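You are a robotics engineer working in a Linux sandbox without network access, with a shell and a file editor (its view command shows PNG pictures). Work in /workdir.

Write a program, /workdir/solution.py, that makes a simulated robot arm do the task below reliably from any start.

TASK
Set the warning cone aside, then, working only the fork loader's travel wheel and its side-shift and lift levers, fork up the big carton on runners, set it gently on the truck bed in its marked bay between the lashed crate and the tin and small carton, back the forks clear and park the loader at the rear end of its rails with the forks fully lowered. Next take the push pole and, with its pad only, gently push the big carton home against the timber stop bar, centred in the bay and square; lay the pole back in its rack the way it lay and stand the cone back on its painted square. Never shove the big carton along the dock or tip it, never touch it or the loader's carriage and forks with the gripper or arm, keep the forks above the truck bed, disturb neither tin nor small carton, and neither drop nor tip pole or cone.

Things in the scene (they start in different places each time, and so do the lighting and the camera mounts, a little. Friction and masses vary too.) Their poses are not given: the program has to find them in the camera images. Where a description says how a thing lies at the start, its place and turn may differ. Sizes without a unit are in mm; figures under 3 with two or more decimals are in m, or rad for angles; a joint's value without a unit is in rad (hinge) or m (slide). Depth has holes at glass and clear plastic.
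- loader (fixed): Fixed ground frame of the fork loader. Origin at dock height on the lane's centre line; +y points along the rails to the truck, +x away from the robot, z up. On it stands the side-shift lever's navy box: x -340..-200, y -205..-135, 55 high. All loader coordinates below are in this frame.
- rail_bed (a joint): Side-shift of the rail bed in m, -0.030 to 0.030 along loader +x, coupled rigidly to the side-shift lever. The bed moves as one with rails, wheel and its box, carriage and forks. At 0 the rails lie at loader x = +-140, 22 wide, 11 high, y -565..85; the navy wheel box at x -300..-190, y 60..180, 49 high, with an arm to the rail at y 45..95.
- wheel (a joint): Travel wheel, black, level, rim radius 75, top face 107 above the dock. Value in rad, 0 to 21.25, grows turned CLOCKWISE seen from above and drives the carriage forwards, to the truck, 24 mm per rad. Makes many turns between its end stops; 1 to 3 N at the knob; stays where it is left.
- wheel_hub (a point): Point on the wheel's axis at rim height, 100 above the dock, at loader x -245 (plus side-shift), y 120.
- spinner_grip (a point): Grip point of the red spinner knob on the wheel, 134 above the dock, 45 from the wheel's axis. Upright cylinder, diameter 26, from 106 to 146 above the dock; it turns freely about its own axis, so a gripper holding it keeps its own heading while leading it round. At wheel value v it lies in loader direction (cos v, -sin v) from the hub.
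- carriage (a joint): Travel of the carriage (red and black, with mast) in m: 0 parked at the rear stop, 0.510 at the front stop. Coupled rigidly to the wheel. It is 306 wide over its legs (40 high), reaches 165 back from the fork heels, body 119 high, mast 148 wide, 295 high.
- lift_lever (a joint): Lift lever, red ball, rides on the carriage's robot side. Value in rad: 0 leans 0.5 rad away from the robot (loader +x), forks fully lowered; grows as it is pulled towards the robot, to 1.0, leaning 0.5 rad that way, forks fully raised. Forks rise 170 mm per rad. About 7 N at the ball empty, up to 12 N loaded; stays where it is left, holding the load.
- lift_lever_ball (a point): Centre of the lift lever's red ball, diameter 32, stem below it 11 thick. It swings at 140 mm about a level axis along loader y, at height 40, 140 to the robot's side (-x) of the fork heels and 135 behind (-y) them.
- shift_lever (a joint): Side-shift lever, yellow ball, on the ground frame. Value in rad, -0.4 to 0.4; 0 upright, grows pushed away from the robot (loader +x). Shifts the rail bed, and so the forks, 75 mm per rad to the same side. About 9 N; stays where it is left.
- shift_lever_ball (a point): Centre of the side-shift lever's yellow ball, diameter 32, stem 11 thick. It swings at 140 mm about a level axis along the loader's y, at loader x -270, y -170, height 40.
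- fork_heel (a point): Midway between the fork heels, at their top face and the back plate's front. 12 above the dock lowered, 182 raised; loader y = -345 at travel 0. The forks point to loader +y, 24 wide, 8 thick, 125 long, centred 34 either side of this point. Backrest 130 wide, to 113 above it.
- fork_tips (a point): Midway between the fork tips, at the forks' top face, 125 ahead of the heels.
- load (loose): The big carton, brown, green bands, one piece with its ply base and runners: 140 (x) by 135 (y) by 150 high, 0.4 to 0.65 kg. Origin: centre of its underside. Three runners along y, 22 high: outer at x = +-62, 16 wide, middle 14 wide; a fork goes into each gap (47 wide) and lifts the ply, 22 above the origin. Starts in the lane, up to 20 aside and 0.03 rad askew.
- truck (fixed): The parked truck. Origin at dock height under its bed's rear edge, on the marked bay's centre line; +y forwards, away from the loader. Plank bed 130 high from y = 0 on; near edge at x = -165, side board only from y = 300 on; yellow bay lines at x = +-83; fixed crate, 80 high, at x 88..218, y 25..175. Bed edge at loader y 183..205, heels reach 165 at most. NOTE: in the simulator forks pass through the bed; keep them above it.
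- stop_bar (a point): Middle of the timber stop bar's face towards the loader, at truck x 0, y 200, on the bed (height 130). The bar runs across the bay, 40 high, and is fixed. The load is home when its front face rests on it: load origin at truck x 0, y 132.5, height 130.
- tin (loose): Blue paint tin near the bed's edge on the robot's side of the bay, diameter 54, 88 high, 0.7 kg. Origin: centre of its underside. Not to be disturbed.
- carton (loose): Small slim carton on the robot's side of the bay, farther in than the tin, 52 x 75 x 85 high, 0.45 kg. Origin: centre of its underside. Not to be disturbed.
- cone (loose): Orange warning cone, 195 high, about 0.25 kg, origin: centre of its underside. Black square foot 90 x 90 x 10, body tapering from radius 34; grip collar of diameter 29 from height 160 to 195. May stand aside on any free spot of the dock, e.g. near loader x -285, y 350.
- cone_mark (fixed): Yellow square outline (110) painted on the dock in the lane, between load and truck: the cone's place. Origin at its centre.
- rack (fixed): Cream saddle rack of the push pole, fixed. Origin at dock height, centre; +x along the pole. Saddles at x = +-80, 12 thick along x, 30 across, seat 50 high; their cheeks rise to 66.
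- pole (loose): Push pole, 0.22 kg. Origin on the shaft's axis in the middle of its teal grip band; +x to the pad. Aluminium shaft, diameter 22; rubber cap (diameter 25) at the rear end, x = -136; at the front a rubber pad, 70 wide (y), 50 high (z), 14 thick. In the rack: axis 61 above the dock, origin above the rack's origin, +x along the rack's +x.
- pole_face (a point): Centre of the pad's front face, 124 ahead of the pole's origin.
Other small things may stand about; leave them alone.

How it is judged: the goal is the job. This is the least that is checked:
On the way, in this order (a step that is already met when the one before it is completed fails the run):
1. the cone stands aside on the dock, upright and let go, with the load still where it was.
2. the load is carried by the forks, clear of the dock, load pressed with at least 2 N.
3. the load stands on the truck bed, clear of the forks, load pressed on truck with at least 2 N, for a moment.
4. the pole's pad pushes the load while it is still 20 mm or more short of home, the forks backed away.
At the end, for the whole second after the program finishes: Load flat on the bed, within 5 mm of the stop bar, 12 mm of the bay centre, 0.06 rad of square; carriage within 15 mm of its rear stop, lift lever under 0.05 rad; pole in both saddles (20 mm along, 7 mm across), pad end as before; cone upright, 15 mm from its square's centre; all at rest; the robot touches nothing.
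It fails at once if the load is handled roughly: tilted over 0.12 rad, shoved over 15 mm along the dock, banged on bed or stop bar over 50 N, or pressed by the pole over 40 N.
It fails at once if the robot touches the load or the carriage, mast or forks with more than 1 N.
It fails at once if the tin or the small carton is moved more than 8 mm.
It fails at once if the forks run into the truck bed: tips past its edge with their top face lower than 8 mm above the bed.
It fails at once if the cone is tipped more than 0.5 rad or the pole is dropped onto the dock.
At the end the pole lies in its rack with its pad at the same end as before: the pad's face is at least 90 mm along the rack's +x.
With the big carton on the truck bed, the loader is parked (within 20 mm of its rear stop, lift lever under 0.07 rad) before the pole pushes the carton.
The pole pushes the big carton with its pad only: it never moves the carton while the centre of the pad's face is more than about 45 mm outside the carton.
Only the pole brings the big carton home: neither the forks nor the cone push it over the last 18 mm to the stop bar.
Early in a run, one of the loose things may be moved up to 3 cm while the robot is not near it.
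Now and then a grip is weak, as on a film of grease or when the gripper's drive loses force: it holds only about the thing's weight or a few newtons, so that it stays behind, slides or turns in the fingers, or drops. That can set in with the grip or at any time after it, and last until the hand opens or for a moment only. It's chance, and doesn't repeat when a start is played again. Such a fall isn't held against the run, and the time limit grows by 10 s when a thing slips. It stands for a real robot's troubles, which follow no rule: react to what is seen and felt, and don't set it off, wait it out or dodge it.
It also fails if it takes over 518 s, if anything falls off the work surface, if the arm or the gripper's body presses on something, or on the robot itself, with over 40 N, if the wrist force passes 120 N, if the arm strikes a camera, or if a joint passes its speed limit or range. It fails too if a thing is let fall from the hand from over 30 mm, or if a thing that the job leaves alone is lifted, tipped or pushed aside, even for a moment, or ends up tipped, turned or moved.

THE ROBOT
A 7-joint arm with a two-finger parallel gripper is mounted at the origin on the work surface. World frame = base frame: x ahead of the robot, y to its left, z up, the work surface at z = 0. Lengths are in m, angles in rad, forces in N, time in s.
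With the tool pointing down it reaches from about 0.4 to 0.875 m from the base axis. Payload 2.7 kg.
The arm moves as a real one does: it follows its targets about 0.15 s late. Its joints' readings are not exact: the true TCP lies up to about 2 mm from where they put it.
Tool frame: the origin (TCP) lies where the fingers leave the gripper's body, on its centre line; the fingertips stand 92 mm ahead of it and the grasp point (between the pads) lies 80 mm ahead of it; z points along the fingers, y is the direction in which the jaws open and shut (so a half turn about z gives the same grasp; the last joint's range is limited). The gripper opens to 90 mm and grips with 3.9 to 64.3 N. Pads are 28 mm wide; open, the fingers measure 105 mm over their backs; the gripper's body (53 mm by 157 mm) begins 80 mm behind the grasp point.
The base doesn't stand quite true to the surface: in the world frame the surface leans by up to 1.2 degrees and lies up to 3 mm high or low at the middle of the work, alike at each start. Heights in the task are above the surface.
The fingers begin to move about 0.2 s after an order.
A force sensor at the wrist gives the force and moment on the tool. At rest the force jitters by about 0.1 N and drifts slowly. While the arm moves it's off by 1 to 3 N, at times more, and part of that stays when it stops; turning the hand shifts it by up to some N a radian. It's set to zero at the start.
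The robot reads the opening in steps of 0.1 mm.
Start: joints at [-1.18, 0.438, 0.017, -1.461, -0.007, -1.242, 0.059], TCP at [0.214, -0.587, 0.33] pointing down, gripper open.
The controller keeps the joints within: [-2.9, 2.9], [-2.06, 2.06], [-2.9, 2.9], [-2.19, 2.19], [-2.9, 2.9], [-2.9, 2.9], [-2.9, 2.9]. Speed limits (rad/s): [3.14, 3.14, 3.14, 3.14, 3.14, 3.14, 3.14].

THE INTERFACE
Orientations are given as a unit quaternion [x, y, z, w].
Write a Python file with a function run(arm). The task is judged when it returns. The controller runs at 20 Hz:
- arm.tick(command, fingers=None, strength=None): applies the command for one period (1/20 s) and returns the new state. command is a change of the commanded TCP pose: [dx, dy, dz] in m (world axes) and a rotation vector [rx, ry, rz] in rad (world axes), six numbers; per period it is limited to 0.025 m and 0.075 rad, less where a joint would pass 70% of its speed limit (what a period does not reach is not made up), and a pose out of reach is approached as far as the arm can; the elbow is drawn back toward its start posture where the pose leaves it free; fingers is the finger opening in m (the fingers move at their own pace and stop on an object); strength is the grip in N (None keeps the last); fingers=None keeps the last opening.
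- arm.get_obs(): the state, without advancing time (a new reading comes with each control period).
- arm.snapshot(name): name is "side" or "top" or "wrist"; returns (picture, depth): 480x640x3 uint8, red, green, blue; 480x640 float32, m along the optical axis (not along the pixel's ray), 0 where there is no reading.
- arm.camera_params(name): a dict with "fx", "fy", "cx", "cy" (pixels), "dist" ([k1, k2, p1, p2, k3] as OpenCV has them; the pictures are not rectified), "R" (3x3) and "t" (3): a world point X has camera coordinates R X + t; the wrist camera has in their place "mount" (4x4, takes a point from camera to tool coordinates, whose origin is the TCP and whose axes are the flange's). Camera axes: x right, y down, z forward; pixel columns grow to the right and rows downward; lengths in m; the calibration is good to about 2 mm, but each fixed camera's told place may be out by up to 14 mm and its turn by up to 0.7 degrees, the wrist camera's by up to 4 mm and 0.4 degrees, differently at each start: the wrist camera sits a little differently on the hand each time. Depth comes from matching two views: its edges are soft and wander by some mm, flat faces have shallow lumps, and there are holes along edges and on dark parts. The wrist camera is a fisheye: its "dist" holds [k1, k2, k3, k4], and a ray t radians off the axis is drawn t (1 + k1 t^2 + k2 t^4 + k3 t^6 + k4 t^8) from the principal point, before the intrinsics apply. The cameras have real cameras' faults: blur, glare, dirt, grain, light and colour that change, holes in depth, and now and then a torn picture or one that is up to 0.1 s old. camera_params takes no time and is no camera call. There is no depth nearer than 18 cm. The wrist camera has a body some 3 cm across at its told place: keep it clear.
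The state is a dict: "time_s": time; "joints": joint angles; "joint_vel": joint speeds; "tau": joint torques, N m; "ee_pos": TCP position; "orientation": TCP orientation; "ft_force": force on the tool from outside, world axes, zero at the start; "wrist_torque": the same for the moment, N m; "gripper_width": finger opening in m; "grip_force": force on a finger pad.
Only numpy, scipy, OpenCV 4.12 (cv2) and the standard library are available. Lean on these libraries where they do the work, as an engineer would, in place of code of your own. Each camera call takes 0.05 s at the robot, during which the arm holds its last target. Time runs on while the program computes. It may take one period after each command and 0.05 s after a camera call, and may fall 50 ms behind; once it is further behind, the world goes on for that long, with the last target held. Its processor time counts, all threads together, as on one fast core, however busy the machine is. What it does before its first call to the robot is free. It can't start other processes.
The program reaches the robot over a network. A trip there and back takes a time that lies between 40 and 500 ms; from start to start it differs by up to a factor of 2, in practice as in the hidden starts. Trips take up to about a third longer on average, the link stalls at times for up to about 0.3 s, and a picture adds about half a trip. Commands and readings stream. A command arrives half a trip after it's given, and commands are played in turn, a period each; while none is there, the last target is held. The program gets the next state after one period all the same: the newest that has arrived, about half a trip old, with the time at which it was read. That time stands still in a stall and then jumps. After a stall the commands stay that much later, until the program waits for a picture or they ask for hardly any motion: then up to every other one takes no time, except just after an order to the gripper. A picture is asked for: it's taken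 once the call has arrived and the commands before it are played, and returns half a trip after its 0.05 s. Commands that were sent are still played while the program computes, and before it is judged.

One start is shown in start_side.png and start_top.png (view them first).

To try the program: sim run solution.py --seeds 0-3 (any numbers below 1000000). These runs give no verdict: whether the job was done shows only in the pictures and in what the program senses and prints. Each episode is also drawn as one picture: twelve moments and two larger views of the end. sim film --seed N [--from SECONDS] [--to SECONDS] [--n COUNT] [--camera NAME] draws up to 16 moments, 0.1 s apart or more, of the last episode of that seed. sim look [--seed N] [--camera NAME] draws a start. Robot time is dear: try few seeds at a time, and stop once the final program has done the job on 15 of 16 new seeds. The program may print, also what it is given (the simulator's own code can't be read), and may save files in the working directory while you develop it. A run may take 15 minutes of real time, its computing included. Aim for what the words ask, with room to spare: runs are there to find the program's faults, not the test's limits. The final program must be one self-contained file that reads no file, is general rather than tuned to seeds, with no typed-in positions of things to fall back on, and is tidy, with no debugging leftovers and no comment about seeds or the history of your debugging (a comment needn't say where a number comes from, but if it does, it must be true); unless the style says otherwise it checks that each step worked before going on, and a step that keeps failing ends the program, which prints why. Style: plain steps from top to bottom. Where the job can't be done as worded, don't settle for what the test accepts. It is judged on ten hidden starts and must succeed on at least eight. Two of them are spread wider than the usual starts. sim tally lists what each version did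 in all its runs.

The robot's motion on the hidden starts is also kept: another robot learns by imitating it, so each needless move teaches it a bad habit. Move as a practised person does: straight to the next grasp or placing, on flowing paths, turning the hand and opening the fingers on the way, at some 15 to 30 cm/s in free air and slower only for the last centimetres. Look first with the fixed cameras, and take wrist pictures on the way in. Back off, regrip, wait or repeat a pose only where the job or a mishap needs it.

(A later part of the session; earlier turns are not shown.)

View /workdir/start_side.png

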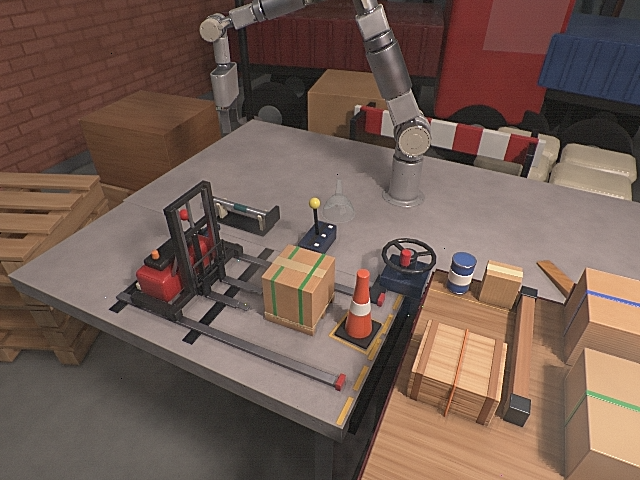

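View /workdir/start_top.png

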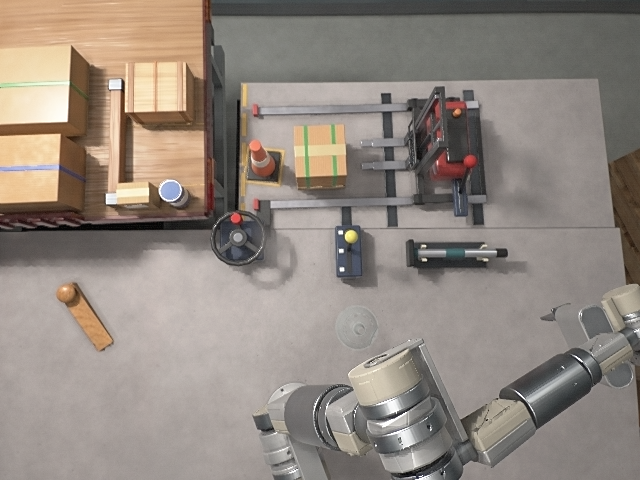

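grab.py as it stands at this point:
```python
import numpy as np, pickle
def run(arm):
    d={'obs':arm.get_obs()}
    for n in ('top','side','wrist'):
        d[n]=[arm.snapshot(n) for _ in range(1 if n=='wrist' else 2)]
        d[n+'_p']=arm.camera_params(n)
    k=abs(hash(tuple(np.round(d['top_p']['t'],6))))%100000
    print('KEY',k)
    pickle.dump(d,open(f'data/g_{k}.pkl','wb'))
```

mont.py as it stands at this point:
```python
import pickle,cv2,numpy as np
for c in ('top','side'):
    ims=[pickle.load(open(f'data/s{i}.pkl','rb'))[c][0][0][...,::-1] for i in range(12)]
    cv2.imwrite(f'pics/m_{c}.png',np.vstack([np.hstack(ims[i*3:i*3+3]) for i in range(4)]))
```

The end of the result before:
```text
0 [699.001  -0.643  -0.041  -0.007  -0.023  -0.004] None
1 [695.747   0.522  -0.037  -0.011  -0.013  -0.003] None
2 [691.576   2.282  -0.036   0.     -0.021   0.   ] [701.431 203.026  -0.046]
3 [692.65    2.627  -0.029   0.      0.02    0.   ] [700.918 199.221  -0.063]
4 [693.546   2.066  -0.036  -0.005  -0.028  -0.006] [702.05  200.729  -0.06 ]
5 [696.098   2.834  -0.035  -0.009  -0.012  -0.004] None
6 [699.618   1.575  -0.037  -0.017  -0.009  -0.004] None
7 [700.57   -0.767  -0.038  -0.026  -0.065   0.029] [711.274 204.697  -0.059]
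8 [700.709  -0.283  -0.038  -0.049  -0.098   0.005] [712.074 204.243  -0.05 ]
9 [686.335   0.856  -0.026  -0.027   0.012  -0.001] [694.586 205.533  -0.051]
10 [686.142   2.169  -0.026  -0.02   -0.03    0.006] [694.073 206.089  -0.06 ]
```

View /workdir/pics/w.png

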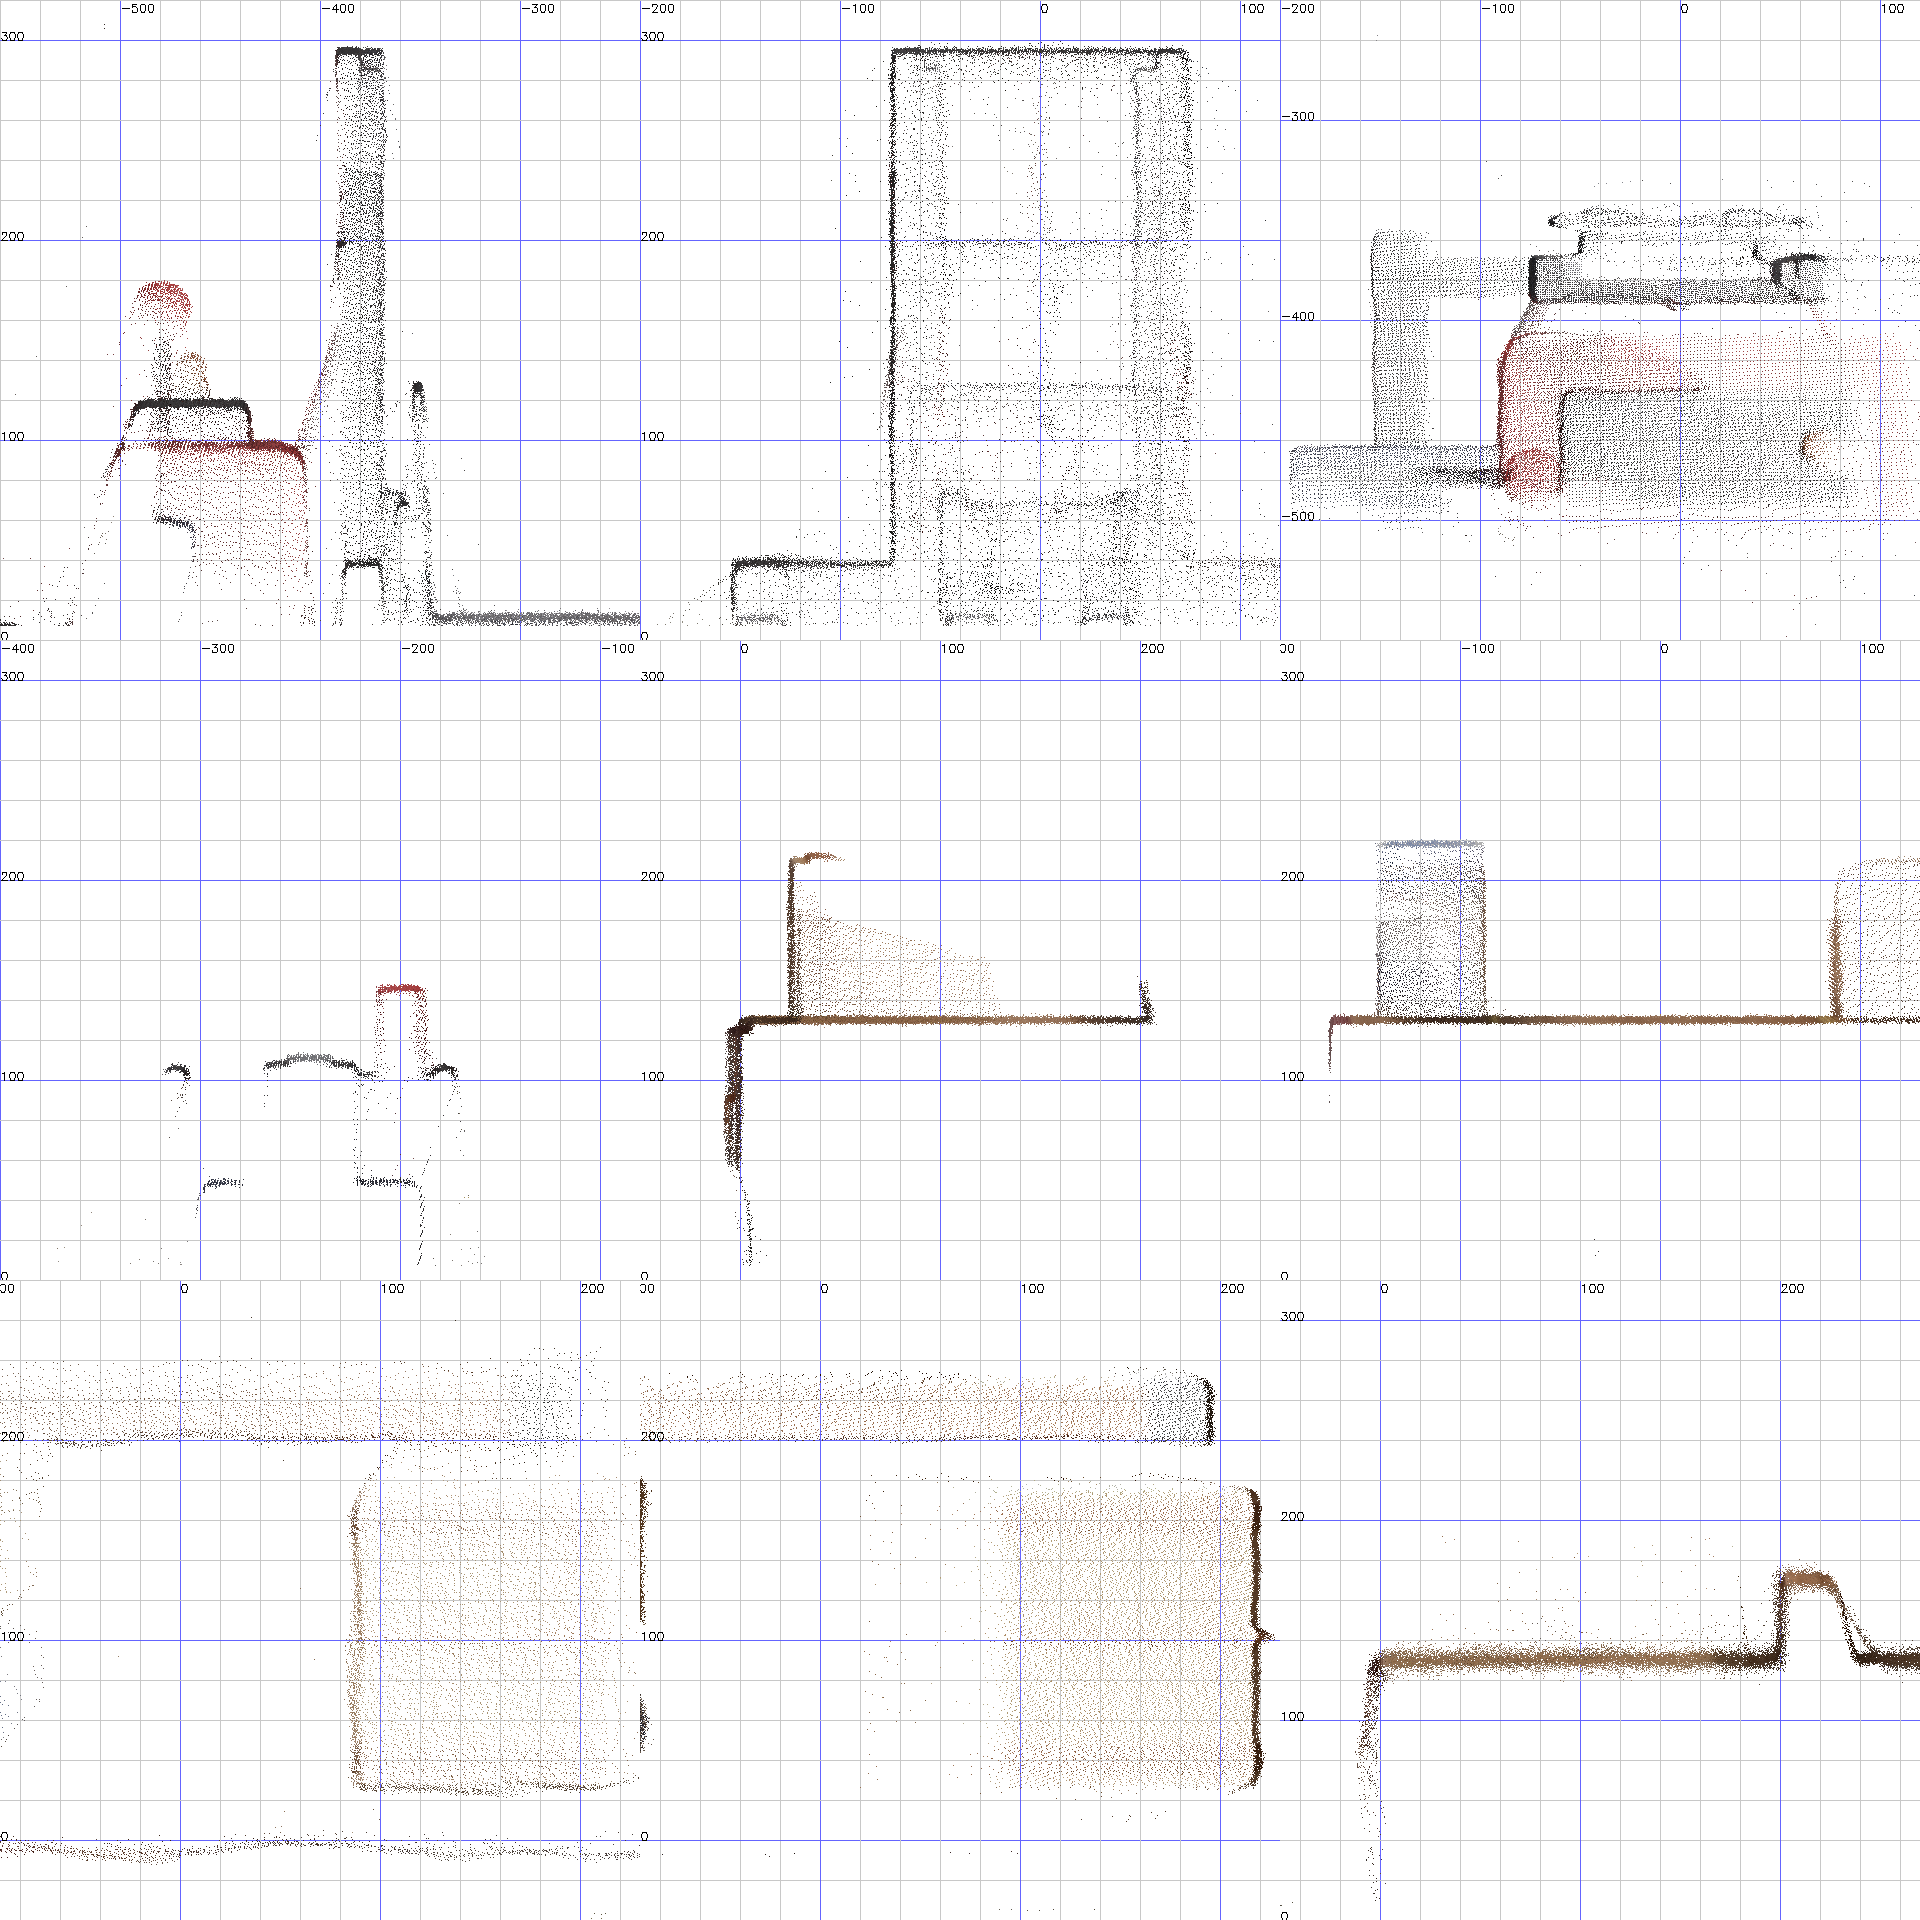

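```bash
cd /workdir; cat > solution.py <<'E'
"""Load a carton onto the truck with the fork loader, then push it home with the pole.

Lengths are in mm. Things are found by fitting their shapes to depth pictures, and are kept
in the loader's frame, which is found anew in every picture. A thing's pose is
(x, y, z, yaw, pitch, roll): turns about z, then its own x, then its own y. The hand's pose
has the same form, in a level frame at the robot's base: it is that of the grasp point, and
with all angles zero the fingers point down, the jaws shut along x and the camera is at +y.
"""
import cv2
import numpy as np
from scipy import ndimage
from scipy.optimize import least_squares
from scipy.spatial.transform import Rotation

cv2.setNumThreads(1)

PERIOD = 0.05
FAST, NEAR, SLOW = 270.0, 130.0, 50.0       # mm/s
TURN_RATE = 1.1                             # rad/s
OPEN = 64.0
HOVER = 250.0                               # the fingers clear cone, tin and levers
TRIES = 4

SHIFT, WHEEL, LIFT = 0, 1, 2
CONTROL_NAMES = ("side-shift lever", "travel wheel", "lift lever")
CONTROL_RANGES = ((-0.4, 0.4), (0.0, 21.25), (0.0, 1.0))
SHIFT_RATE, TRAVEL_RATE, LIFT_RATE = 75.0, 24.0, 170.0      # mm/rad
HEEL_Y, FORK_TOP = -345.0, 12.0
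BED = 130.0
LOAD_HALF, RUNNERS, HOME_Y = 67.5, 22.0, 132.5
COLLAR = 176.0
PAD_FACE, POLE_IN_RACK = 124.0, 61.0


class Failure(Exception):
    """A step of the job did not work out."""


def require(condition, reason):
    if not condition:
        raise Failure(reason)


# ---------------------------------------------------------------- poses

def pose(x=0.0, y=0.0, z=0.0, yaw=0.0, pitch=0.0, roll=0.0):
    return np.array([x, y, z, yaw, pitch, roll], float)


def turn_of(frame):
    return Rotation.from_euler("ZXY", frame[3:6])


def into(frame, points):
    return (points - frame[:3]) @ turn_of(frame).as_matrix()


def out_of(frame, points):
    return turn_of(frame).apply(points) + frame[:3]


def compose(level_frame, local):
    return np.r_[out_of(level_frame, local[:3]), level_frame[3] + local[3], local[4:6]]


def relative(level_frame, other):
    return np.r_[into(level_frame, other[:3]), other[3] - level_frame[3], other[4:6]]


def at_height(place, z):
    return np.r_[place[:2], z, place[3:]]


# ---------------------------------------------------------------- shapes, as signed distances

def span(v, low, high):
    return np.abs(v - (low + high) / 2) - (high - low) / 2


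def solid(*sides):
    sides = np.array(sides)
    return np.sqrt((np.maximum(sides, 0) ** 2).sum(0)) + np.minimum(sides.max(0), 0)


def union(*parts):
    return np.min(parts, axis=0)


def handle(control, joints, value=None):
    """Grip point of a control in the loader's frame, at its present or at another value."""
    a = joints[control] if value is None else value
    bed = SHIFT_RATE * joints[SHIFT]
    if control == SHIFT:
        return np.array([-270 + 140 * np.sin(a), -170, 40 + 140 * np.cos(a)])
    if control == WHEEL:
        return np.array([bed - 245 + 45 * np.cos(a), 120 - 45 * np.sin(a), 134])
    heel = HEEL_Y + TRAVEL_RATE * joints[WHEEL]
    return np.array([bed - 140 + 140 * np.sin(0.5 - a), heel - 135, 40 + 140 * np.cos(0.5 - a)])


def handle_shape(control, offsets):
    x, y, z = offsets.T
    if control == WHEEL:
        return solid(np.hypot(x, y) - 13, span(z, -16, 12))
    return np.sqrt(x * x + y * y + z * z) - 16


def mast_shape(x, y, z):
    """The mast, with x and y counted from the fork heels."""
    return union(solid(span(np.abs(x), 50, 74), span(y, -46, -23), z - 295),
                 solid(np.abs(x) - 74, span(y, -46, -35), span(z, 280, 295)))


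def loader_shape(points, joints):
    ground_x, y, z = points.T
    x = ground_x - SHIFT_RATE * joints[SHIFT]
    ahead = y - HEEL_Y - TRAVEL_RATE * joints[WHEEL]
    return union(solid(span(ground_x, -340, -200), span(y, -205, -135), z - 55),
                 solid(span(np.abs(x), 129, 151), span(y, -565, 85), z - 11),
                 solid(span(x, -300, -190), span(y, 60, 180), z - 49),
                 np.hypot(np.hypot(x + 245, y - 120) - 67, z - 100) - 7,
                 solid(span(np.abs(x), 127, 153), span(ahead, -160, -11), z - 40),
                 mast_shape(x, ahead, z),
                 *(handle_shape(c, points - handle(c, joints)) for c in (SHIFT, WHEEL, LIFT)))


def truck_shape(points):
    x, y, z = points.T
    return union(solid(-165 - x, -5 - y, span(z, 95, BED)),
                 solid(span(x, 88, 218), span(y, 25, 175), span(z, BED, BED + 80)),
                 solid(span(x, -150, 195), span(y, 200, 230), span(z, BED, BED + 40)))


def load_shape(points):
    x, y, z = points.T
    return solid(np.abs(x) - 70, np.abs(y) - LOAD_HALF, span(z, RUNNERS, 150))


def cone_shape(points):
    x, y, z = points.T
    return union(solid(np.hypot(x, y) - np.interp(z, (10, 160), (34, 14.5)), span(z, 10, 195)),
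                 solid(np.abs(x) - 45, np.abs(y) - 45, span(z, 0, 10)))


def pole_shape(points):
    """The pole, with its pad towards +y, as the hand holds it."""
    x, y, z = points.T
    return union(solid(np.hypot(x, z) - 11.5, span(y, -136, 110)),
                 solid(np.abs(x) - 35, span(y, 110, PAD_FACE), np.abs(z) - 25))


def rack_shape(points):
    x, y, z = points.T
    return solid(np.abs(x) - 20, span(np.abs(y), 74, 86), span(z, 10, 66))


def fit(distance, guess, leeway, points, gates=(16, 7)):
    """Parameters near `guess` that bring a shape onto the points; those of no leeway stay."""
    free = np.flatnonzero(leeway)

    def values(steps):
        result = guess.copy()
        result[free] += steps * leeway[free]
        return result

    steps = np.zeros(len(free))
    points = points[np.abs(distance(guess, points)) < 1.5 * gates[0]]
    for gate in gates:
        near = points[np.abs(distance(values(steps), points)) < gate]
        near = near[::len(near) // 2500 + 1]
        steps = least_squares(lambda s: np.r_[distance(values(s), near), 3 * s], steps,
                              loss="soft_l1", f_scale=gate / 5, ftol=1e-4, max_nfev=12).x
    return values(steps)


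# ---------------------------------------------------------------- pictures

CELL = 5.0
MAP_CORNER, MAP_SIZE = np.array([-700.0, -900.0]), (380, 360)


def patch(xs, ys, z, nx, ny):
    return np.array([(x, y, z) for x in np.linspace(*xs, nx) for y in np.linspace(*ys, ny)])


def ring(x, y, z, radius, count):
    angles = np.linspace(0, 2 * np.pi, count, endpoint=False)
    return np.c_[x + radius * np.cos(angles), y + radius * np.sin(angles), np.full(count, z)]


# Points on the upper faces of each thing and on the ground round it, to search height maps by.
LOADER_TOP = np.vstack([ring(-245, 120, 105, 67, 30), patch((-305, -235), (-195, -145), 55, 5, 4),
                        patch((-140, 140), (-320, 40), 13, 2, 15)])
TRUCK_TOP = np.vstack([patch((98, 208), (35, 165), 210, 5, 5), patch((-80, 180), (208, 222), 170, 8, 2),
                       patch((-70, 70), (10, 185), BED, 4, 4), patch((-150, 230), (10, 10), BED, 8, 1)])
LOAD_TOP = patch((-63, 63), (-61, 61), 150, 7, 7)
CONE_TOP = np.vstack([ring(0, 0, 195, 9, 8), ring(0, 0, 195, 3, 4), ring(0, 0, 4, 62, 8)])
POLE_TOP = np.vstack([patch((-3, 3), (-128, 100), 71, 2, 14), patch((-28, 28), (114, 119), 83, 7, 2),
                      patch((-45, 45), (-120, 80), 3, 2, 6)])


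def height_map(points):
    """Highest point in each cell of the plan; very low where nothing is seen."""
    cells = np.round((points[:, :2] - MAP_CORNER) / CELL).astype(int)
    inside = np.all((cells >= 0) & (cells < MAP_SIZE), axis=1)
    heights = np.full(MAP_SIZE, -1000.0)
    np.maximum.at(heights, tuple(cells[inside].T), points[inside, 2])
    return heights


def search(name, heights, top, yaws):
    """Pose at which most of a thing's top points lie on the height map."""
    layers = {z: (np.abs(heights - z - 1) < 7).astype(np.uint8) for z in set(top[:, 2])}
    best, most = None, 0
    for yaw in yaws:
        cells = np.round(out_of(pose(yaw=yaw), top)[:, :2] / CELL).astype(int)
        votes = sum(np.roll(layers[z], -cell, (0, 1)) for cell, z in zip(cells, top[:, 2]))
        _, count, _, (column, row) = cv2.minMaxLoc(cv2.blur(votes.astype(np.float32), (3, 3)))
        if count > most:
            best, most = pose(*(MAP_CORNER + CELL * np.array([row, column])), yaw=yaw), count
    require(most > 0.35 * len(top), f"cannot find the {name}")
    return best


class Camera:
    def __init__(self, arm, name):
        self.arm, self.name, self.told = arm, name, arm.camera_params(name)
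        told = self.told
        matrix = np.array([[told["fx"], 0, told["cx"]], [0, told["fy"], told["cy"]], [0, 0, 1]])
        pixels = np.stack(np.meshgrid(np.arange(640.0), np.arange(480.0)), -1).reshape(-1, 1, 2)
        lens = cv2.fisheye if name == "wrist" else cv2
        rays = lens.undistortPoints(pixels, matrix, np.asarray(told["dist"], float)).reshape(-1, 2)
        self.rays = np.c_[rays, np.ones(len(rays))]

    def capture(self):
        """Colours and world points of the pixels over the work, and the camera's place."""
        picture, depth = self.arm.snapshot(self.name)
        if self.name == "wrist":
            state, mount = self.arm.get_obs(), np.asarray(self.told["mount"])
            tool = Rotation.from_quat(state["orientation"]).as_matrix()
            axes, eye = tool @ mount[:3, :3], tool @ mount[:3, 3] + state["ee_pos"]
        else:
            axes = np.transpose(self.told["R"])
            eye = -axes @ self.told["t"]
        depth = depth.ravel()
        points = 1000 * ((self.rays * depth[:, None]) @ axes.T + eye)
        x, y, z = points.T
        keep = (depth > 0) & (x > 100) & (x < 1100) & (np.abs(y) < 800) & (z > -50) & (z < 400)
        return picture.reshape(-1, 3)[keep], points[keep], 1000 * eye


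def dock_plane(points):
    """Normal of the dock, and a point on it."""
    points = points[::13]
    points = points[points[:, 2] < 45]
    require(len(points) > 200, "cannot see the dock")
    terms = np.c_[points[:, :2], np.ones(len(points))]
    flat = np.ones(len(points), bool)
    for gate in (15, 8, 5, 4, 4):
        slope = np.linalg.lstsq(terms[flat], points[flat, 2], rcond=None)[0]
        flat = np.abs(terms @ slope - points[:, 2]) < gate
    normal = np.r_[-slope[:2], 1]
    return normal / np.linalg.norm(normal), points[flat].mean(0)


def upright(normal):
    return Rotation.align_vectors([[0, 0, 1]], [normal])[0]


class View:
    """The coloured points of one picture, in the loader's frame."""

    def __init__(self, colours, points):
        self.colours, self.points = colours, points

    def around(self, place, radius):
        offsets = self.points[:, :2] - place[:2]
        return self.points[(np.hypot(*offsets.T) < radius) & (self.points[:, 2] > 7)]

    def locate(self, shape, guess, leeway, points):
        """A thing's pose, and how many points lie on it."""
        found = fit(lambda q, p: shape(into(q, p)), guess, leeway, points)
        return found, np.count_nonzero(np.abs(shape(into(found, points))) < 4)

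    def load(self, guess):
        points = self.around(guess, 150)
        top = points[np.abs(points[:, 2] - guess[2] - 150) < 6]
        local = into(guess, points)
        found, count = self.locate(load_shape, guess, pose(10, 10, 10, 0.05), points[local[:, 2] > 30])
        require(count > 800, "the big carton is not where it should be")
        return found

    def truck(self, guess):
        points = self.around(compose(guess, pose(30, 100)), 260)
        points = points[(points[:, 2] > 95) & (np.abs(points[:, 2] - BED) > 6)]
        return self.locate(truck_shape, guess, pose(5, 5, 0, 0.03), points)[0]

    def cone(self, near):
        points = self.around(near, 110)
        guess = search("cone", height_map(points), CONE_TOP[:12], [near[3]])
        return self.locate(cone_shape, guess, pose(10, 10), points[points[:, 2] > 40])[0]

    def mark(self, near):
        """Centre of the yellow square near a place, and how well it shows."""
        size, cell = 130, 2.0
        cells = np.round((self.points[:, :2] - near[:2]) / cell + size / 2).astype(int)
        ground = np.all((cells >= 0) & (cells < size), axis=1) & (np.abs(self.points[:, 2]) < 7)
        red, green, blue = self.colours[ground].T.astype(float)
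        total, count = np.zeros((2, size, size), np.float32)
        yellow = (np.minimum(red, green) - blue) / (red + green + blue + 30)
        np.add.at(total, tuple(cells[ground].T), yellow - np.median(yellow))
        np.add.at(count, tuple(cells[ground].T), 1)
        plan = cv2.GaussianBlur(total, (0, 0), 1) / (cv2.GaussianBlur(count, (0, 0), 1) + 0.02)
        plan = np.sqrt(np.maximum(plan, 0.005))
        x, y = np.mgrid[-40:41, -40:41] * cell
        best = (0.0, near)
        for yaw in np.arange(-np.pi / 4, np.pi / 4, 0.05):
            c, s = np.cos(yaw), np.sin(yaw)
            off = np.maximum(np.abs(c * x + s * y), np.abs(c * y - s * x)) - 53
            ridge = ((1 - (off / 4) ** 2) * np.exp(-(off / 4) ** 2 / 2)).astype(np.float32)
            _, score, _, (column, row) = cv2.minMaxLoc(cv2.matchTemplate(plan, ridge, cv2.TM_CCOEFF_NORMED))
            if score > best[0]:
                best = (score, pose(*(near[:2] + cell * (np.array([row, column]) + 40 - size / 2)), yaw=yaw))
        return best


class Scene:
    """What is known of the loader and of the things round it."""

    def __init__(self, arm):
        self.cameras = {name: Camera(arm, name) for name in ("top", "side", "wrist")}
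        shots = {name: camera.capture() for name, camera in self.cameras.items()}
        self.level = upright(sum(dock_plane(shots[name][1])[0] for name in ("top", "side", "wrist", "wrist")))
        self.frames = {}
        self.joints = np.zeros(3)
        self.first_views = [self.find_loader(name, shots[name]) for name in ("side", "top")]
        self.frames["wrist"] = at_height((self.frames["top"] + self.frames["side"]) / 2, 0)

    def levelled(self, shot):
        """A shot's points in the robot's level frame, turned about the camera to lay the dock flat."""
        _, points, eye = shot
        normal, spot = dock_plane(points)
        turn = (upright(self.level.apply(normal)) * self.level).as_matrix()
        origin = self.level.apply(eye) - turn @ eye
        return points @ turn.T + origin, (turn @ spot + origin)[2]

    def find_loader(self, name, shot):
        points, floor = self.levelled(shot)
        bed = search("loader", height_map(points - (0, 0, floor)), LOADER_TOP, np.arange(-0.24, 0.25, 0.03))
        bed[2] = floor
        high = into(bed, points[points[:, 2] > floor + 150])
        ball = high[np.linalg.norm(high - handle(SHIFT, np.zeros(3)), axis=1) < 90]
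        values = np.arange(-0.4, 0.41, 0.02)
        counts = [np.sum(np.abs(handle_shape(SHIFT, ball + (SHIFT_RATE * a, 0, 0) - handle(SHIFT, self.joints, a))) < 5)
                  for a in values]
        self.joints[SHIFT] = values[np.argmax(ndimage.uniform_filter1d(np.array(counts, float), 5))]
        self.frames[name] = compose(bed, pose(-SHIFT_RATE * self.joints[SHIFT]))
        return self.look(name, SHIFT, WHEEL, LIFT, shot=shot)

    def find_handle(self, control, points):
        """Set a control's value to that at which its handle is seen, if it is."""
        low, high = CONTROL_RANGES[control]
        now = self.joints[control]
        values = np.linspace(max(low, now - np.pi), min(high, now + np.pi), 60)
        spots = np.array([handle(control, self.joints, a) for a in values])
        points = points[np.all((points > spots.min(0) - 20) & (points < spots.max(0) + 20), axis=1)]
        counts = [np.exp(-(handle_shape(control, points - spot) / 4) ** 2).sum() for spot in spots]
        if max(counts) > 25:
            self.joints[control] = values[np.argmax(counts)]

    def look(self, name, *controls, shot=None):
        """Take a picture, find the loader in it, and read the given controls' values."""
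        shot = shot or self.cameras[name].capture()
        points, floor = self.levelled(shot)
        frame = at_height(self.frames[name], floor)
        raised = points[points[:, 2] > floor + 7]
        local = into(frame, raised)
        near = (span(local[:, 0], -380, 210) < 0) & (span(local[:, 1], -590, 220) < 0)
        leeway = np.r_[pose(6, 6, 0, 0.01), 0, 0, 0]
        for control in controls:
            self.find_handle(control, local[near])
            leeway[6 + control] = 0.1
        found = fit(lambda q, p: loader_shape(into(q, p), q[6:]), np.r_[frame, self.joints], leeway, raised[near])
        self.frames[name], self.joints = found[:6], found[6:]
        return View(shot[0], into(found, points))

    def hand(self, place):
        """The hand's pose for a pose in the loader's frame."""
        return compose(self.frames["wrist"], place)


# ---------------------------------------------------------------- the robot

def flowing(knots, durations, blend=0.45):
    """One sample a period along straight legs, with corners, start and stop rounded off."""
    times = np.r_[0, np.cumsum(np.maximum(durations, 1e-6))]
    window = np.hanning(round(blend / PERIOD) + 2)[1:-1]
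    ticks = np.arange(2 - len(window), np.ceil(times[-1] / PERIOD) + len(window)) * PERIOD
    return np.transpose([np.convolve(np.interp(ticks, times, column), window / window.sum(), "valid")
                         for column in np.transpose(knots)])


class Robot:
    def __init__(self, arm, level):
        self.arm, self.level = arm, level
        self.way_out = []       # legs that lead clear of the last thing let go
        self.adopt_reading()

    @property
    def width(self):
        return 1000 * self.arm.get_obs()["gripper_width"]

    @property
    def force(self):
        return self.level.apply(self.arm.get_obs()["ft_force"])

    @property
    def position(self):
        state = self.arm.get_obs()
        return self.level.apply(1000 * state["ee_pos"] + Rotation.from_quat(state["orientation"]).apply([0, 0, 80]))

    DOWN = Rotation.from_euler("ZX", [np.pi / 2, np.pi])

    def adopt_reading(self):
        state = self.arm.get_obs()
        self.tcp, self.turn = 1000 * state["ee_pos"], Rotation.from_quat(state["orientation"])
        self.pose = np.r_[self.position, (self.level * self.turn * self.DOWN.inv()).as_euler("ZXY")]

    def step(self, target, width=None, strength=None):
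        """One period towards a pose. Close to the base the hand leans, to spare the elbow's range."""
        radius = np.hypot(*target[:2])
        lean = max(0, np.interp(target[2], (50, 130, 250), (430, 402, 320)) - radius) / 380
        leaning = Rotation.from_rotvec(lean / radius * np.array([-target[1], target[0], 0]))
        turn = self.level.inv() * leaning * turn_of(target) * self.DOWN
        tcp = self.level.inv().apply(target[:3]) - turn.apply([0, 0, 80])
        command = np.r_[(tcp - self.tcp) / 1000, (turn * self.turn.inv()).as_rotvec()]
        self.arm.tick(command, fingers=None if width is None else width / 1000, strength=strength)
        self.pose, self.tcp, self.turn = target, tcp, turn

    def wait(self, periods):
        for _ in range(periods):
            self.step(self.pose)

    def follow(self, path, until=None):
        """Run along a path. False if `until` came true first; the hand has then braked on it."""
        for i, target in enumerate(path):
            self.step(target)
            if until and until():
                for late in (0.7, 1.1, 1.25):
                    self.step(np.array([np.interp(i + late, np.arange(len(path)), c) for c in np.transpose(path)]))
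                return False
        return True

    def move(self, *legs, until=None):
        """Flow through the legs, each a pose and the speed towards it."""
        legs, self.way_out = [*self.way_out, *legs], []
        knots = np.array([self.pose] + [target for target, _ in legs])
        durations = [max(np.linalg.norm(d[:3]) / speed, np.linalg.norm(d[3:]) / TURN_RATE)
                     for d, (_, speed) in zip(np.diff(knots, axis=0), legs)]
        return self.follow(flowing(knots, durations), until)

    def reach(self, grasp, clearance=40):
        self.move((grasp + pose(z=clearance), 0.7 * FAST), (grasp + pose(z=12), NEAR), (grasp, SLOW))

    def grip(self, thickness, strength):
        """Shut the fingers; true if they stop on something of about that thickness."""
        self.step(self.pose, 0.0, strength)
        for _ in range(50):
            self.wait(1)
            if self.arm.get_obs()["grip_force"] > 0.6 * strength and self.holds(thickness) or self.width < 5:
                break
        return self.holds(thickness)

    def holds(self, thickness):
        return abs(self.width - thickness) < 5

    def release(self, *way_out):
        self.step(self.pose, OPEN)
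        for _ in range(50):
            self.wait(1)
            if self.width > 38 and self.arm.get_obs()["grip_force"] < 1:
                break
        self.way_out = list(way_out)


# ---------------------------------------------------------------- steps of the job

def look_from(robot, scene, place, *controls):
    """Go to a hand pose on the way in, and take a wrist picture there."""
    robot.move((place, FAST))
    robot.wait(5)
    view = scene.look("wrist", *controls)
    if np.linalg.norm(robot.position - robot.pose[:3]) > 6:
        robot.adopt_reading()
    return view


def look_at_control(robot, scene, control, *others):
    x, y, _ = handle(control, scene.joints)
    bed = SHIFT_RATE * scene.joints[SHIFT]
    spot = pose(bed - 245, 15, HOVER) if control == WHEEL else pose(min(x, bed - 150), y - 15, HOVER)
    return look_from(robot, scene, scene.hand(spot), control, *others)


def work_control(robot, scene, control, target, rate):
    """From the look at a control, grip its handle and lead it to a value, at `rate` rad/s."""
    thickness, strength = (26, 20) if control == WHEEL else (32, 20)

    def grasp(value):
        return scene.hand(pose(*handle(control, scene.joints, value))) + pose(z=2)

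    for _ in range(TRIES):
        start = scene.joints[control]
        values = flowing([[start], [target]], [abs(target - start) / rate])[:, 0]
        robot.reach(grasp(start))
        done = (robot.grip(thickness, strength)
                and robot.follow([grasp(v) for v in values], until=lambda: not robot.holds(thickness)))
        robot.wait(3)
        robot.release((robot.pose + pose(z=50), NEAR))
        if done:
            scene.joints[control] = target
            return
        raise Failure("slip")


def run(arm):
    try:
        scene = Scene(arm)
        robot = Robot(arm, scene.level)
        both = View(None, np.vstack([view.points for view in scene.first_views]))
        heights = height_map(both.points)
        truck = both.truck(search("truck", heights, TRUCK_TOP, np.arange(-0.2, 0.21, 0.04)))
        load = both.load(search("big carton", heights, LOAD_TOP, [0]))
        cone = search("cone", heights, CONE_TOP, [0])
        pole = search("pole", heights, POLE_TOP, np.arange(-np.pi, np.pi, 0.1))
        print("truck", truck, "load", load, "cone", cone, "pole", pole)

        robot.step(robot.pose, OPEN)
        robot.way_out = [(at_height(scene.hand(pose(-250, -250, yaw=-1.3)), HOVER + 20), FAST)]
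        view = look_from(robot, scene, scene.hand(cone + pose(0, -20, HOVER + 15)))
        cone, truck = view.cone(cone), view.truck(truck)
        mark = view.mark(cone)
        print("truck", truck, "cone", cone, "mark", mark)
        robot.reach(scene.hand(cone + pose(z=COLLAR)))
        require(robot.grip(29, 20), "cone")
        aside = scene.hand(pose(-295, 350, COLLAR))
        over = [scene.hand(pose(x, y, COLLAR + 175)) for x, y in ((-100, cone[1] + 10), (-255, 140), (-290, 280))]
        robot.move((robot.pose + pose(z=60), NEAR), *[(p, FAST) for p in over], (aside + pose(z=25), FAST), (aside, SLOW))
        robot.release((at_height(aside, HOVER - 10), NEAR))

        view = look_at_control(robot, scene, SHIFT)
        load = view.load(load)
        print("load", load)
        work_control(robot, scene, SHIFT, load[0] / SHIFT_RATE, 0.5)
        look_at_control(robot, scene, WHEEL)
        view = scene.look("side", SHIFT)
        load2 = view.load(load)
        print("load", load2, load2[0] - 75 * scene.joints[0], "mark", view.mark(cone))
        require(abs(load2[0] - 75 * scene.joints[0]) < 6, "off")
        work_control(robot, scene, WHEEL, (load[1] - LOAD_HALF - 12 - HEEL_Y) / TRAVEL_RATE, 2.5)
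        look_at_control(robot, scene, LIFT, WHEEL)
        work_control(robot, scene, LIFT, 0.97, 0.6)
        look_at_control(robot, scene, SHIFT)
        load = scene.look("side").load(at_height(load, 155))
        print("load", load)
        work_control(robot, scene, SHIFT, np.clip(scene.joints[0] + (out_of(truck, [0, 50, 0])[0] - load[0]) / 75, -.39, .39), 0.4)
        look_at_control(robot, scene, WHEEL)
        work_control(robot, scene, WHEEL, 21.1, 2.5)
        look_at_control(robot, scene, LIFT, WHEEL)
        work_control(robot, scene, LIFT, 0.79, 0.25)
        look_at_control(robot, scene, WHEEL, LIFT)
        load = scene.look("side").load(compose(truck, pose(0, 50, BED)))
        print("load", relative(truck, load))
        work_control(robot, scene, WHEEL, 0.05, 3.0)
        robot.way_out.append((at_height(robot.pose, HOVER - 15) - pose(y=100), FAST))
        look_at_control(robot, scene, LIFT, WHEEL)
        work_control(robot, scene, LIFT, 0.005, 0.7)

        robot.way_out.append((at_height(robot.pose, HOVER - 20) - pose(x=100), FAST))
        view = look_from(robot, scene, scene.hand(compose(pole, pose(0, -45, 190))))
        pole, n = view.locate(pole_shape, at_height(pole, 61), pose(10, 10, 3, 0.1), view.around(pole, 180))
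        rack, m = view.locate(rack_shape, at_height(pole, 0), pose(3, 10), view.around(pole, 180))
        print("pole", pole, n, rack, m)
        seat = scene.hand(pole)
        robot.reach(seat)
        require(robot.grip(23, 25), "pole")
        for name in ("top", "side"):
            view = scene.look(name, LIFT, WHEEL)
            load = view.load(load)
            print(name, view.truck(truck), relative(view.truck(truck), load), view.mark(cone))
        z = BED + 50
        start = at_height(compose(load, pose(0, -LOAD_HALF - PAD_FACE - 25)), z)
        robot.way_out = [(seat + pose(z=40), NEAR), (at_height(seat, 250), FAST), (scene.hand(pose(-120, -150, 250)), FAST)]
        view = look_from(robot, scene, scene.hand(start))
        print("mark", view.mark(cone))
        end = compose(truck, pose(0, HOME_Y - LOAD_HALF - PAD_FACE, z))
        zero = robot.force
        robot.move((scene.hand(compose(start, pose(y=28))), 40), (scene.hand(compose(end, pose(y=-8))), 40),
                   (scene.hand(compose(end, pose(y=8))), 4), until=lambda: (zero - robot.force)[1] > 10)
        robot.move((compose(robot.pose, pose(y=-40)), NEAR), (scene.hand(pose(-120, -150, 250)), FAST),
                   (at_height(seat, 250), FAST), (seat + pose(z=30), FAST), (seat, SLOW))
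        robot.release((at_height(seat, HOVER - 10), FAST))
        for name in ("top", "side"):
            view = scene.look(name)
            load = view.load(compose(truck, pose(0, HOME_Y, BED)))
            print(name, view.truck(truck), relative(view.truck(truck), load))
        robot.move((at_height(aside, HOVER - 10), FAST), (aside + pose(z=12), NEAR), (aside, SLOW))
        require(robot.grip(29, 20), "cone")
        goal = scene.hand(pose(*mark[1][:2], COLLAR))
        robot.move((robot.pose + pose(z=60), NEAR), *[(p, FAST) for p in over[::-1]], (goal + pose(z=60), FAST), (goal + pose(z=25), NEAR), (goal, SLOW))
        robot.release()
        view = look_from(robot, scene, at_height(goal, HOVER + 15) - pose(y=10))
        print("cone", view.cone(cone), view.mark(cone))
    except Failure as failure:
        print("Stopped:", failure)
E
cat > dev.py <<'E'
import numpy as np, pickle, types, traceback, builtins, time
np.set_printoptions(precision=3,suppress=True,linewidth=220)
S=types.ModuleType('S');exec(compile(open('solution.py').read(),'solution.py','exec'),S.__dict__)
class Rec:
    def __init__(s,a):s.a=a;s.log=[];s.pics=[];s.p=a.get_obs()['ee_pos'].copy();s.ev=[]
    def tick(s,c,fingers=None,strength=None):
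        o=s.a.tick(c,fingers=fingers,strength=strength);s.p=s.p+c[:3];s.log.append((s.p,fingers,strength,o));return o
    def get_obs(s):return s.a.get_obs()
    def camera_params(s,n):return s.a.camera_params(n)
    def snapshot(s,n):
        r=s.a.snapshot(n);s.pics.append((n,r,s.a.get_obs(),len(s.log)));return r
def run(arm,Rec=Rec):
    r=Rec(arm);looks=[]
    S.print=lambda *a:print('%.1f'%arm.get_obs()['time_s'],*a)
    L=S.Scene.look
    def look(self,name,*c,**k):
        t=time.process_time();pre=(self.frames[name].copy(),self.joints.copy());v=L(self,name,*c,**k)
        looks.append((len(r.pics)-1,name,c,pre,self.frames[name].copy(),self.joints.copy(),self.level.as_quat()))
        S.print(' look',name,c,self.frames[name][:4],self.joints,'cpu %.2f'%(time.process_time()-t));return v
    S.Scene.look=look
    try:S.run(r)
    except Exception:print(traceback.format_exc())
    finally:
        S.Scene.look=L
        k=abs(hash(tuple(np.round(arm.camera_params('top')['t'],6))))%100000;print('KEY',k)
        pickle.dump(dict(log=r.log,pics=r.pics,looks=looks,cams={n:arm.camera_params(n) for n in('top','side','wrist')}),open(f'data/g_{k}.pkl','wb'))
E
cat > go.sh <<'E'
sim run ${2:-dev.py} --seeds $1 > o.txt; awk '/^seed/{s=$2; sub(":","",s)} /KEY/{print "mv data/g_"$2".pkl data/r"s".pkl"}' o.txt | sh; cat o.txt >> all.txt
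E
cat > t0.py <<'E'
import pickle,time,numpy as np,solution as S
np.set_printoptions(precision=3,suppress=True,linewidth=220)
class A:
    def __init__(s,d):s.d=d
    def camera_params(s,n):return s.d[n+'_p']
    def snapshot(s,n):return s.d[n][0]
    def get_obs(s):return s.d['obs']
for i in range(14):
    t=time.process_time();sc=S.Scene(A(pickle.load(open(f'data/s{i}.pkl','rb'))));t1=time.process_time()
    both=S.View(None,np.vstack([v.points for v in sc.first_views]));H=S.height_map(both.points)
    tr=both.truck(S.search('t',H,S.TRUCK_TOP,np.arange(-.2,.21,.04)));ld=both.load(S.search('l',H,S.LOAD_TOP,[0]));c=S.search('c',H,S.CONE_TOP,[0]);p=S.search('p',H,S.POLE_TOP,np.arange(-np.pi,np.pi,.1))
    k=[0,1,3];print(i,'%.1f %.1f'%(t1-t,time.process_time()-t1),sc.level.as_rotvec(),sc.frames['top'][k],sc.frames['side'][k],sc.joints,'cone',c[:2],'pole',p[k])
    for v in sc.first_views:m=v.mark(c);print('     truck',v.truck(tr)[k],'load',v.load(ld)[:4],'mark %.2f'%m[0],m[1][k])
E
OMP_NUM_THREADS=1 OPENBLAS_NUM_THREADS=1 python3 t0.py
```

```text
0 0.4 0.2 [-0.002  0.019  0.   ] [706.515   4.405  -0.035] [697.631   0.596  -0.027] [-0.029 -0.036 -0.004] cone [-20.  60.] pole [-295.    -395.      -0.042]
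     truck [  0.203 205.247  -0.026] load [ 10.474 -89.756   0.528   0.002] mark 0.30 [-22.     58.      0.065]
     truck [  1.758 204.861  -0.025] load [ 11.635 -89.295   0.832   0.006] mark 0.22 [-20.     60.      0.015]
1 0.3 0.2 [-0.001  0.019  0.   ] [684.824  47.38    0.03 ] [695.948  36.467   0.024] [-0.316 -0.076 -0.004] cone [10. 60.] pole [-325.    -415.      -0.142]
     truck [  0.1   182.378   0.004] load [ -10.457 -115.108    0.096   -0.008] mark 0.25 [ 6.    60.     0.165]
     truck [  0.153 181.038   0.001] load [  -9.481 -117.215   -0.802    0.007] mark 0.20 [ 8.    58.     0.165]
2 0.4 0.2 [0.001 0.023 0.   ] [698.552   2.893  -0.027] [697.492   9.464  -0.019] [-0.022  0.088  0.012] cone [-5. 65.] pole [-260.    -460.       0.158]
     truck [ -6.056 196.58   -0.021] load [  2.921 -99.696  -0.098  -0.032] mark 0.32 [-7.    63.     0.065]
     truck [ -8.372 201.241  -0.018] load [  3.216 -96.802  -0.05   -0.044] mark 0.24 [-9.    69.     0.065]
3 0.3 0.2 [0.005 0.022 0.   ] [688.896  -2.402   0.009] [686.136  13.211   0.001] [-0.14  -0.081  0.016] cone [-20.  75.] pole [-300.    -360.      -0.142]
     truck [  6.122 185.285  -0.002] load [ -17.775 -113.83     0.631   -0.025] mark 0.31 [-20.     75.     -0.035]
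     truck [  6.294 186.206  -0.004] load [ -16.849 -114.561   -0.267   -0.009] mark 0.22 [-22.     73.     -0.035]
4 0.3 0.2 [-0.001  0.018  0.   ] [697.128  17.036  -0.034] [699.817   4.029  -0.019] [-0.056 -0.037  0.013] cone [10. 75.] pole [-285.    -430.       0.058]
     truck [ 12.48  196.373   0.001] load [   4.477 -115.061    0.391   -0.025] mark 0.19 [ 8.    75.    -0.085]
     truck [  7.724 193.738  -0.004] load [   1.377 -116.605   -1.259   -0.027] mark 0.18 [ 6.    75.    -0.235]
5 0.4 0.2 [0.001 0.02  0.   ] [700.248  25.906  -0.022] [697.383  20.042  -0.006] [ 0.149 -0.015  0.001] cone [ 0. 60.] pole [-270.    -485.      -0.142]
     truck [-15.142 206.115  -0.018] load [ -22.695 -116.145   -0.624   -0.041] mark 0.21 [-2.    60.    -0.135]
     truck [-14.49  205.134  -0.01 ] load [ -19.489 -117.066   -0.584   -0.043] mark 0.19 [ 0.    62.    -0.185]
6 0.4 0.2 [0.003 0.024 0.   ] [687.477  14.664   0.005] [691.088  20.433  -0.012] [ 0.294 -0.12  -0.002] cone [10. 60.] pole [-290.    -495.      -0.042]
     truck [  4.971 184.583   0.019] load [  18.911 -104.766   -0.717    0.007] mark 0.33 [ 4.    56.    -0.035]
     truck [  8.125 184.854   0.011] load [  22.038 -103.566   -0.014   -0.046] mark 0.25 [ 8.    56.    -0.035]
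7 0.4 0.2 [0.    0.021 0.   ] [683.967  35.9    -0.004] [692.14   31.789  -0.006] [-0.11  -0.04  -0.019] cone [-10.  60.] pole [-370.    -430.      -0.042]
     truck [ 10.979 195.168  -0.015] load [ -8.359 -92.13    0.684   0.004] mark 0.22 [-12.     58.     -0.185]
     truck [  8.802 192.071  -0.014] load [ -7.368 -92.049  -0.139   0.049] mark 0.16 [-10.     60.     -0.235]
8 0.4 0.2 [0.004 0.017 0.   ] [685.208  27.329   0.02 ] [681.748  25.592   0.015] [-0.052 -0.101 -0.024] cone [20. 60.] pole [-360.    -425.      -0.142]
     truck [ -9.403 195.008  -0.014] load [  15.011 -116.045    0.802   -0.008] mark 0.22 [16.    60.    -0.085]
     truck [ -9.69  191.931  -0.021] load [  14.418 -117.156    0.169   -0.039] mark 0.17 [16.    62.    -0.035]
9 0.4 0.2 [0.002 0.02  0.   ] [710.881   8.676   0.006] [701.304  -0.261   0.028] [-0.196  0.036 -0.023] cone [-5. 70.] pole [-315.    -460.      -0.042]
     truck [-12.008 192.26   -0.023] load [  8.053 -90.74    0.173   0.016] mark 0.30 [-9.    70.     0.115]
     truck [-14.41  195.9    -0.021] load [  9.533 -89.96    0.672   0.007] mark 0.20 [-7.    70.     0.115]
10 0.4 0.2 [-0.003  0.02   0.   ] [702.347  -2.158  -0.024] [702.91   12.736  -0.017] [-0.234 -0.038 -0.008] cone [-10.  70.] pole [-255.    -395.      -0.042]
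     truck [ -0.591 203.585  -0.012] load [   0.776 -129.544    0.009    0.027] mark 0.29 [-10.     70.      0.165]
     truck [ -1.374 201.433  -0.013] load [   0.637 -130.38    -1.154    0.017] mark 0.20 [-8.    70.     0.115]
11 0.4 0.2 [0.002 0.016 0.   ] [672.363  15.912  -0.024] [688.468   2.876  -0.018] [ 0.111 -0.042 -0.013] cone [20. 60.] pole [-285.    -465.      -0.042]
     truck [ 14.518 197.781  -0.002] load [-14.18  -90.042   0.465  -0.015] mark 0.31 [20.    58.     0.015]
     truck [ 12.287 197.602   0.004] load [-12.446 -91.43    0.159  -0.034] mark 0.18 [20.    60.     0.015]
12 0.3 0.2 [-0.001  0.023  0.   ] [683.812  36.523  -0.025] [688.801  34.398  -0.008] [-0.299 -0.031 -0.007] cone [ 5. 75.] pole [-275.    -460.       0.058]
     truck [ 12.306 202.397   0.003] load [  -5.645 -124.14     0.028   -0.022] mark 0.30 [ 7.    75.     0.115]
     truck [ 11.673 200.603   0.007] load [  -5.244 -123.956   -0.232   -0.021] mark 0.24 [ 7.    75.     0.065]
13 0.3 0.2 [0.003 0.019 0.   ] [699.002  31.037  -0.017] [703.288  26.783  -0.013] [ 0.119  0.074 -0.015] cone [-15.  70.] pole [-260.    -505.       0.058]
     truck [  8.539 204.913   0.01 ] load [-21.349 -88.579   0.866  -0.03 ] mark 0.32 [-13.     72.      0.015]
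     truck [ 10.544 206.869   0.018] load [-17.569 -84.869  -0.638   0.   ] mark 0.24 [-11.     74.      0.015]
```

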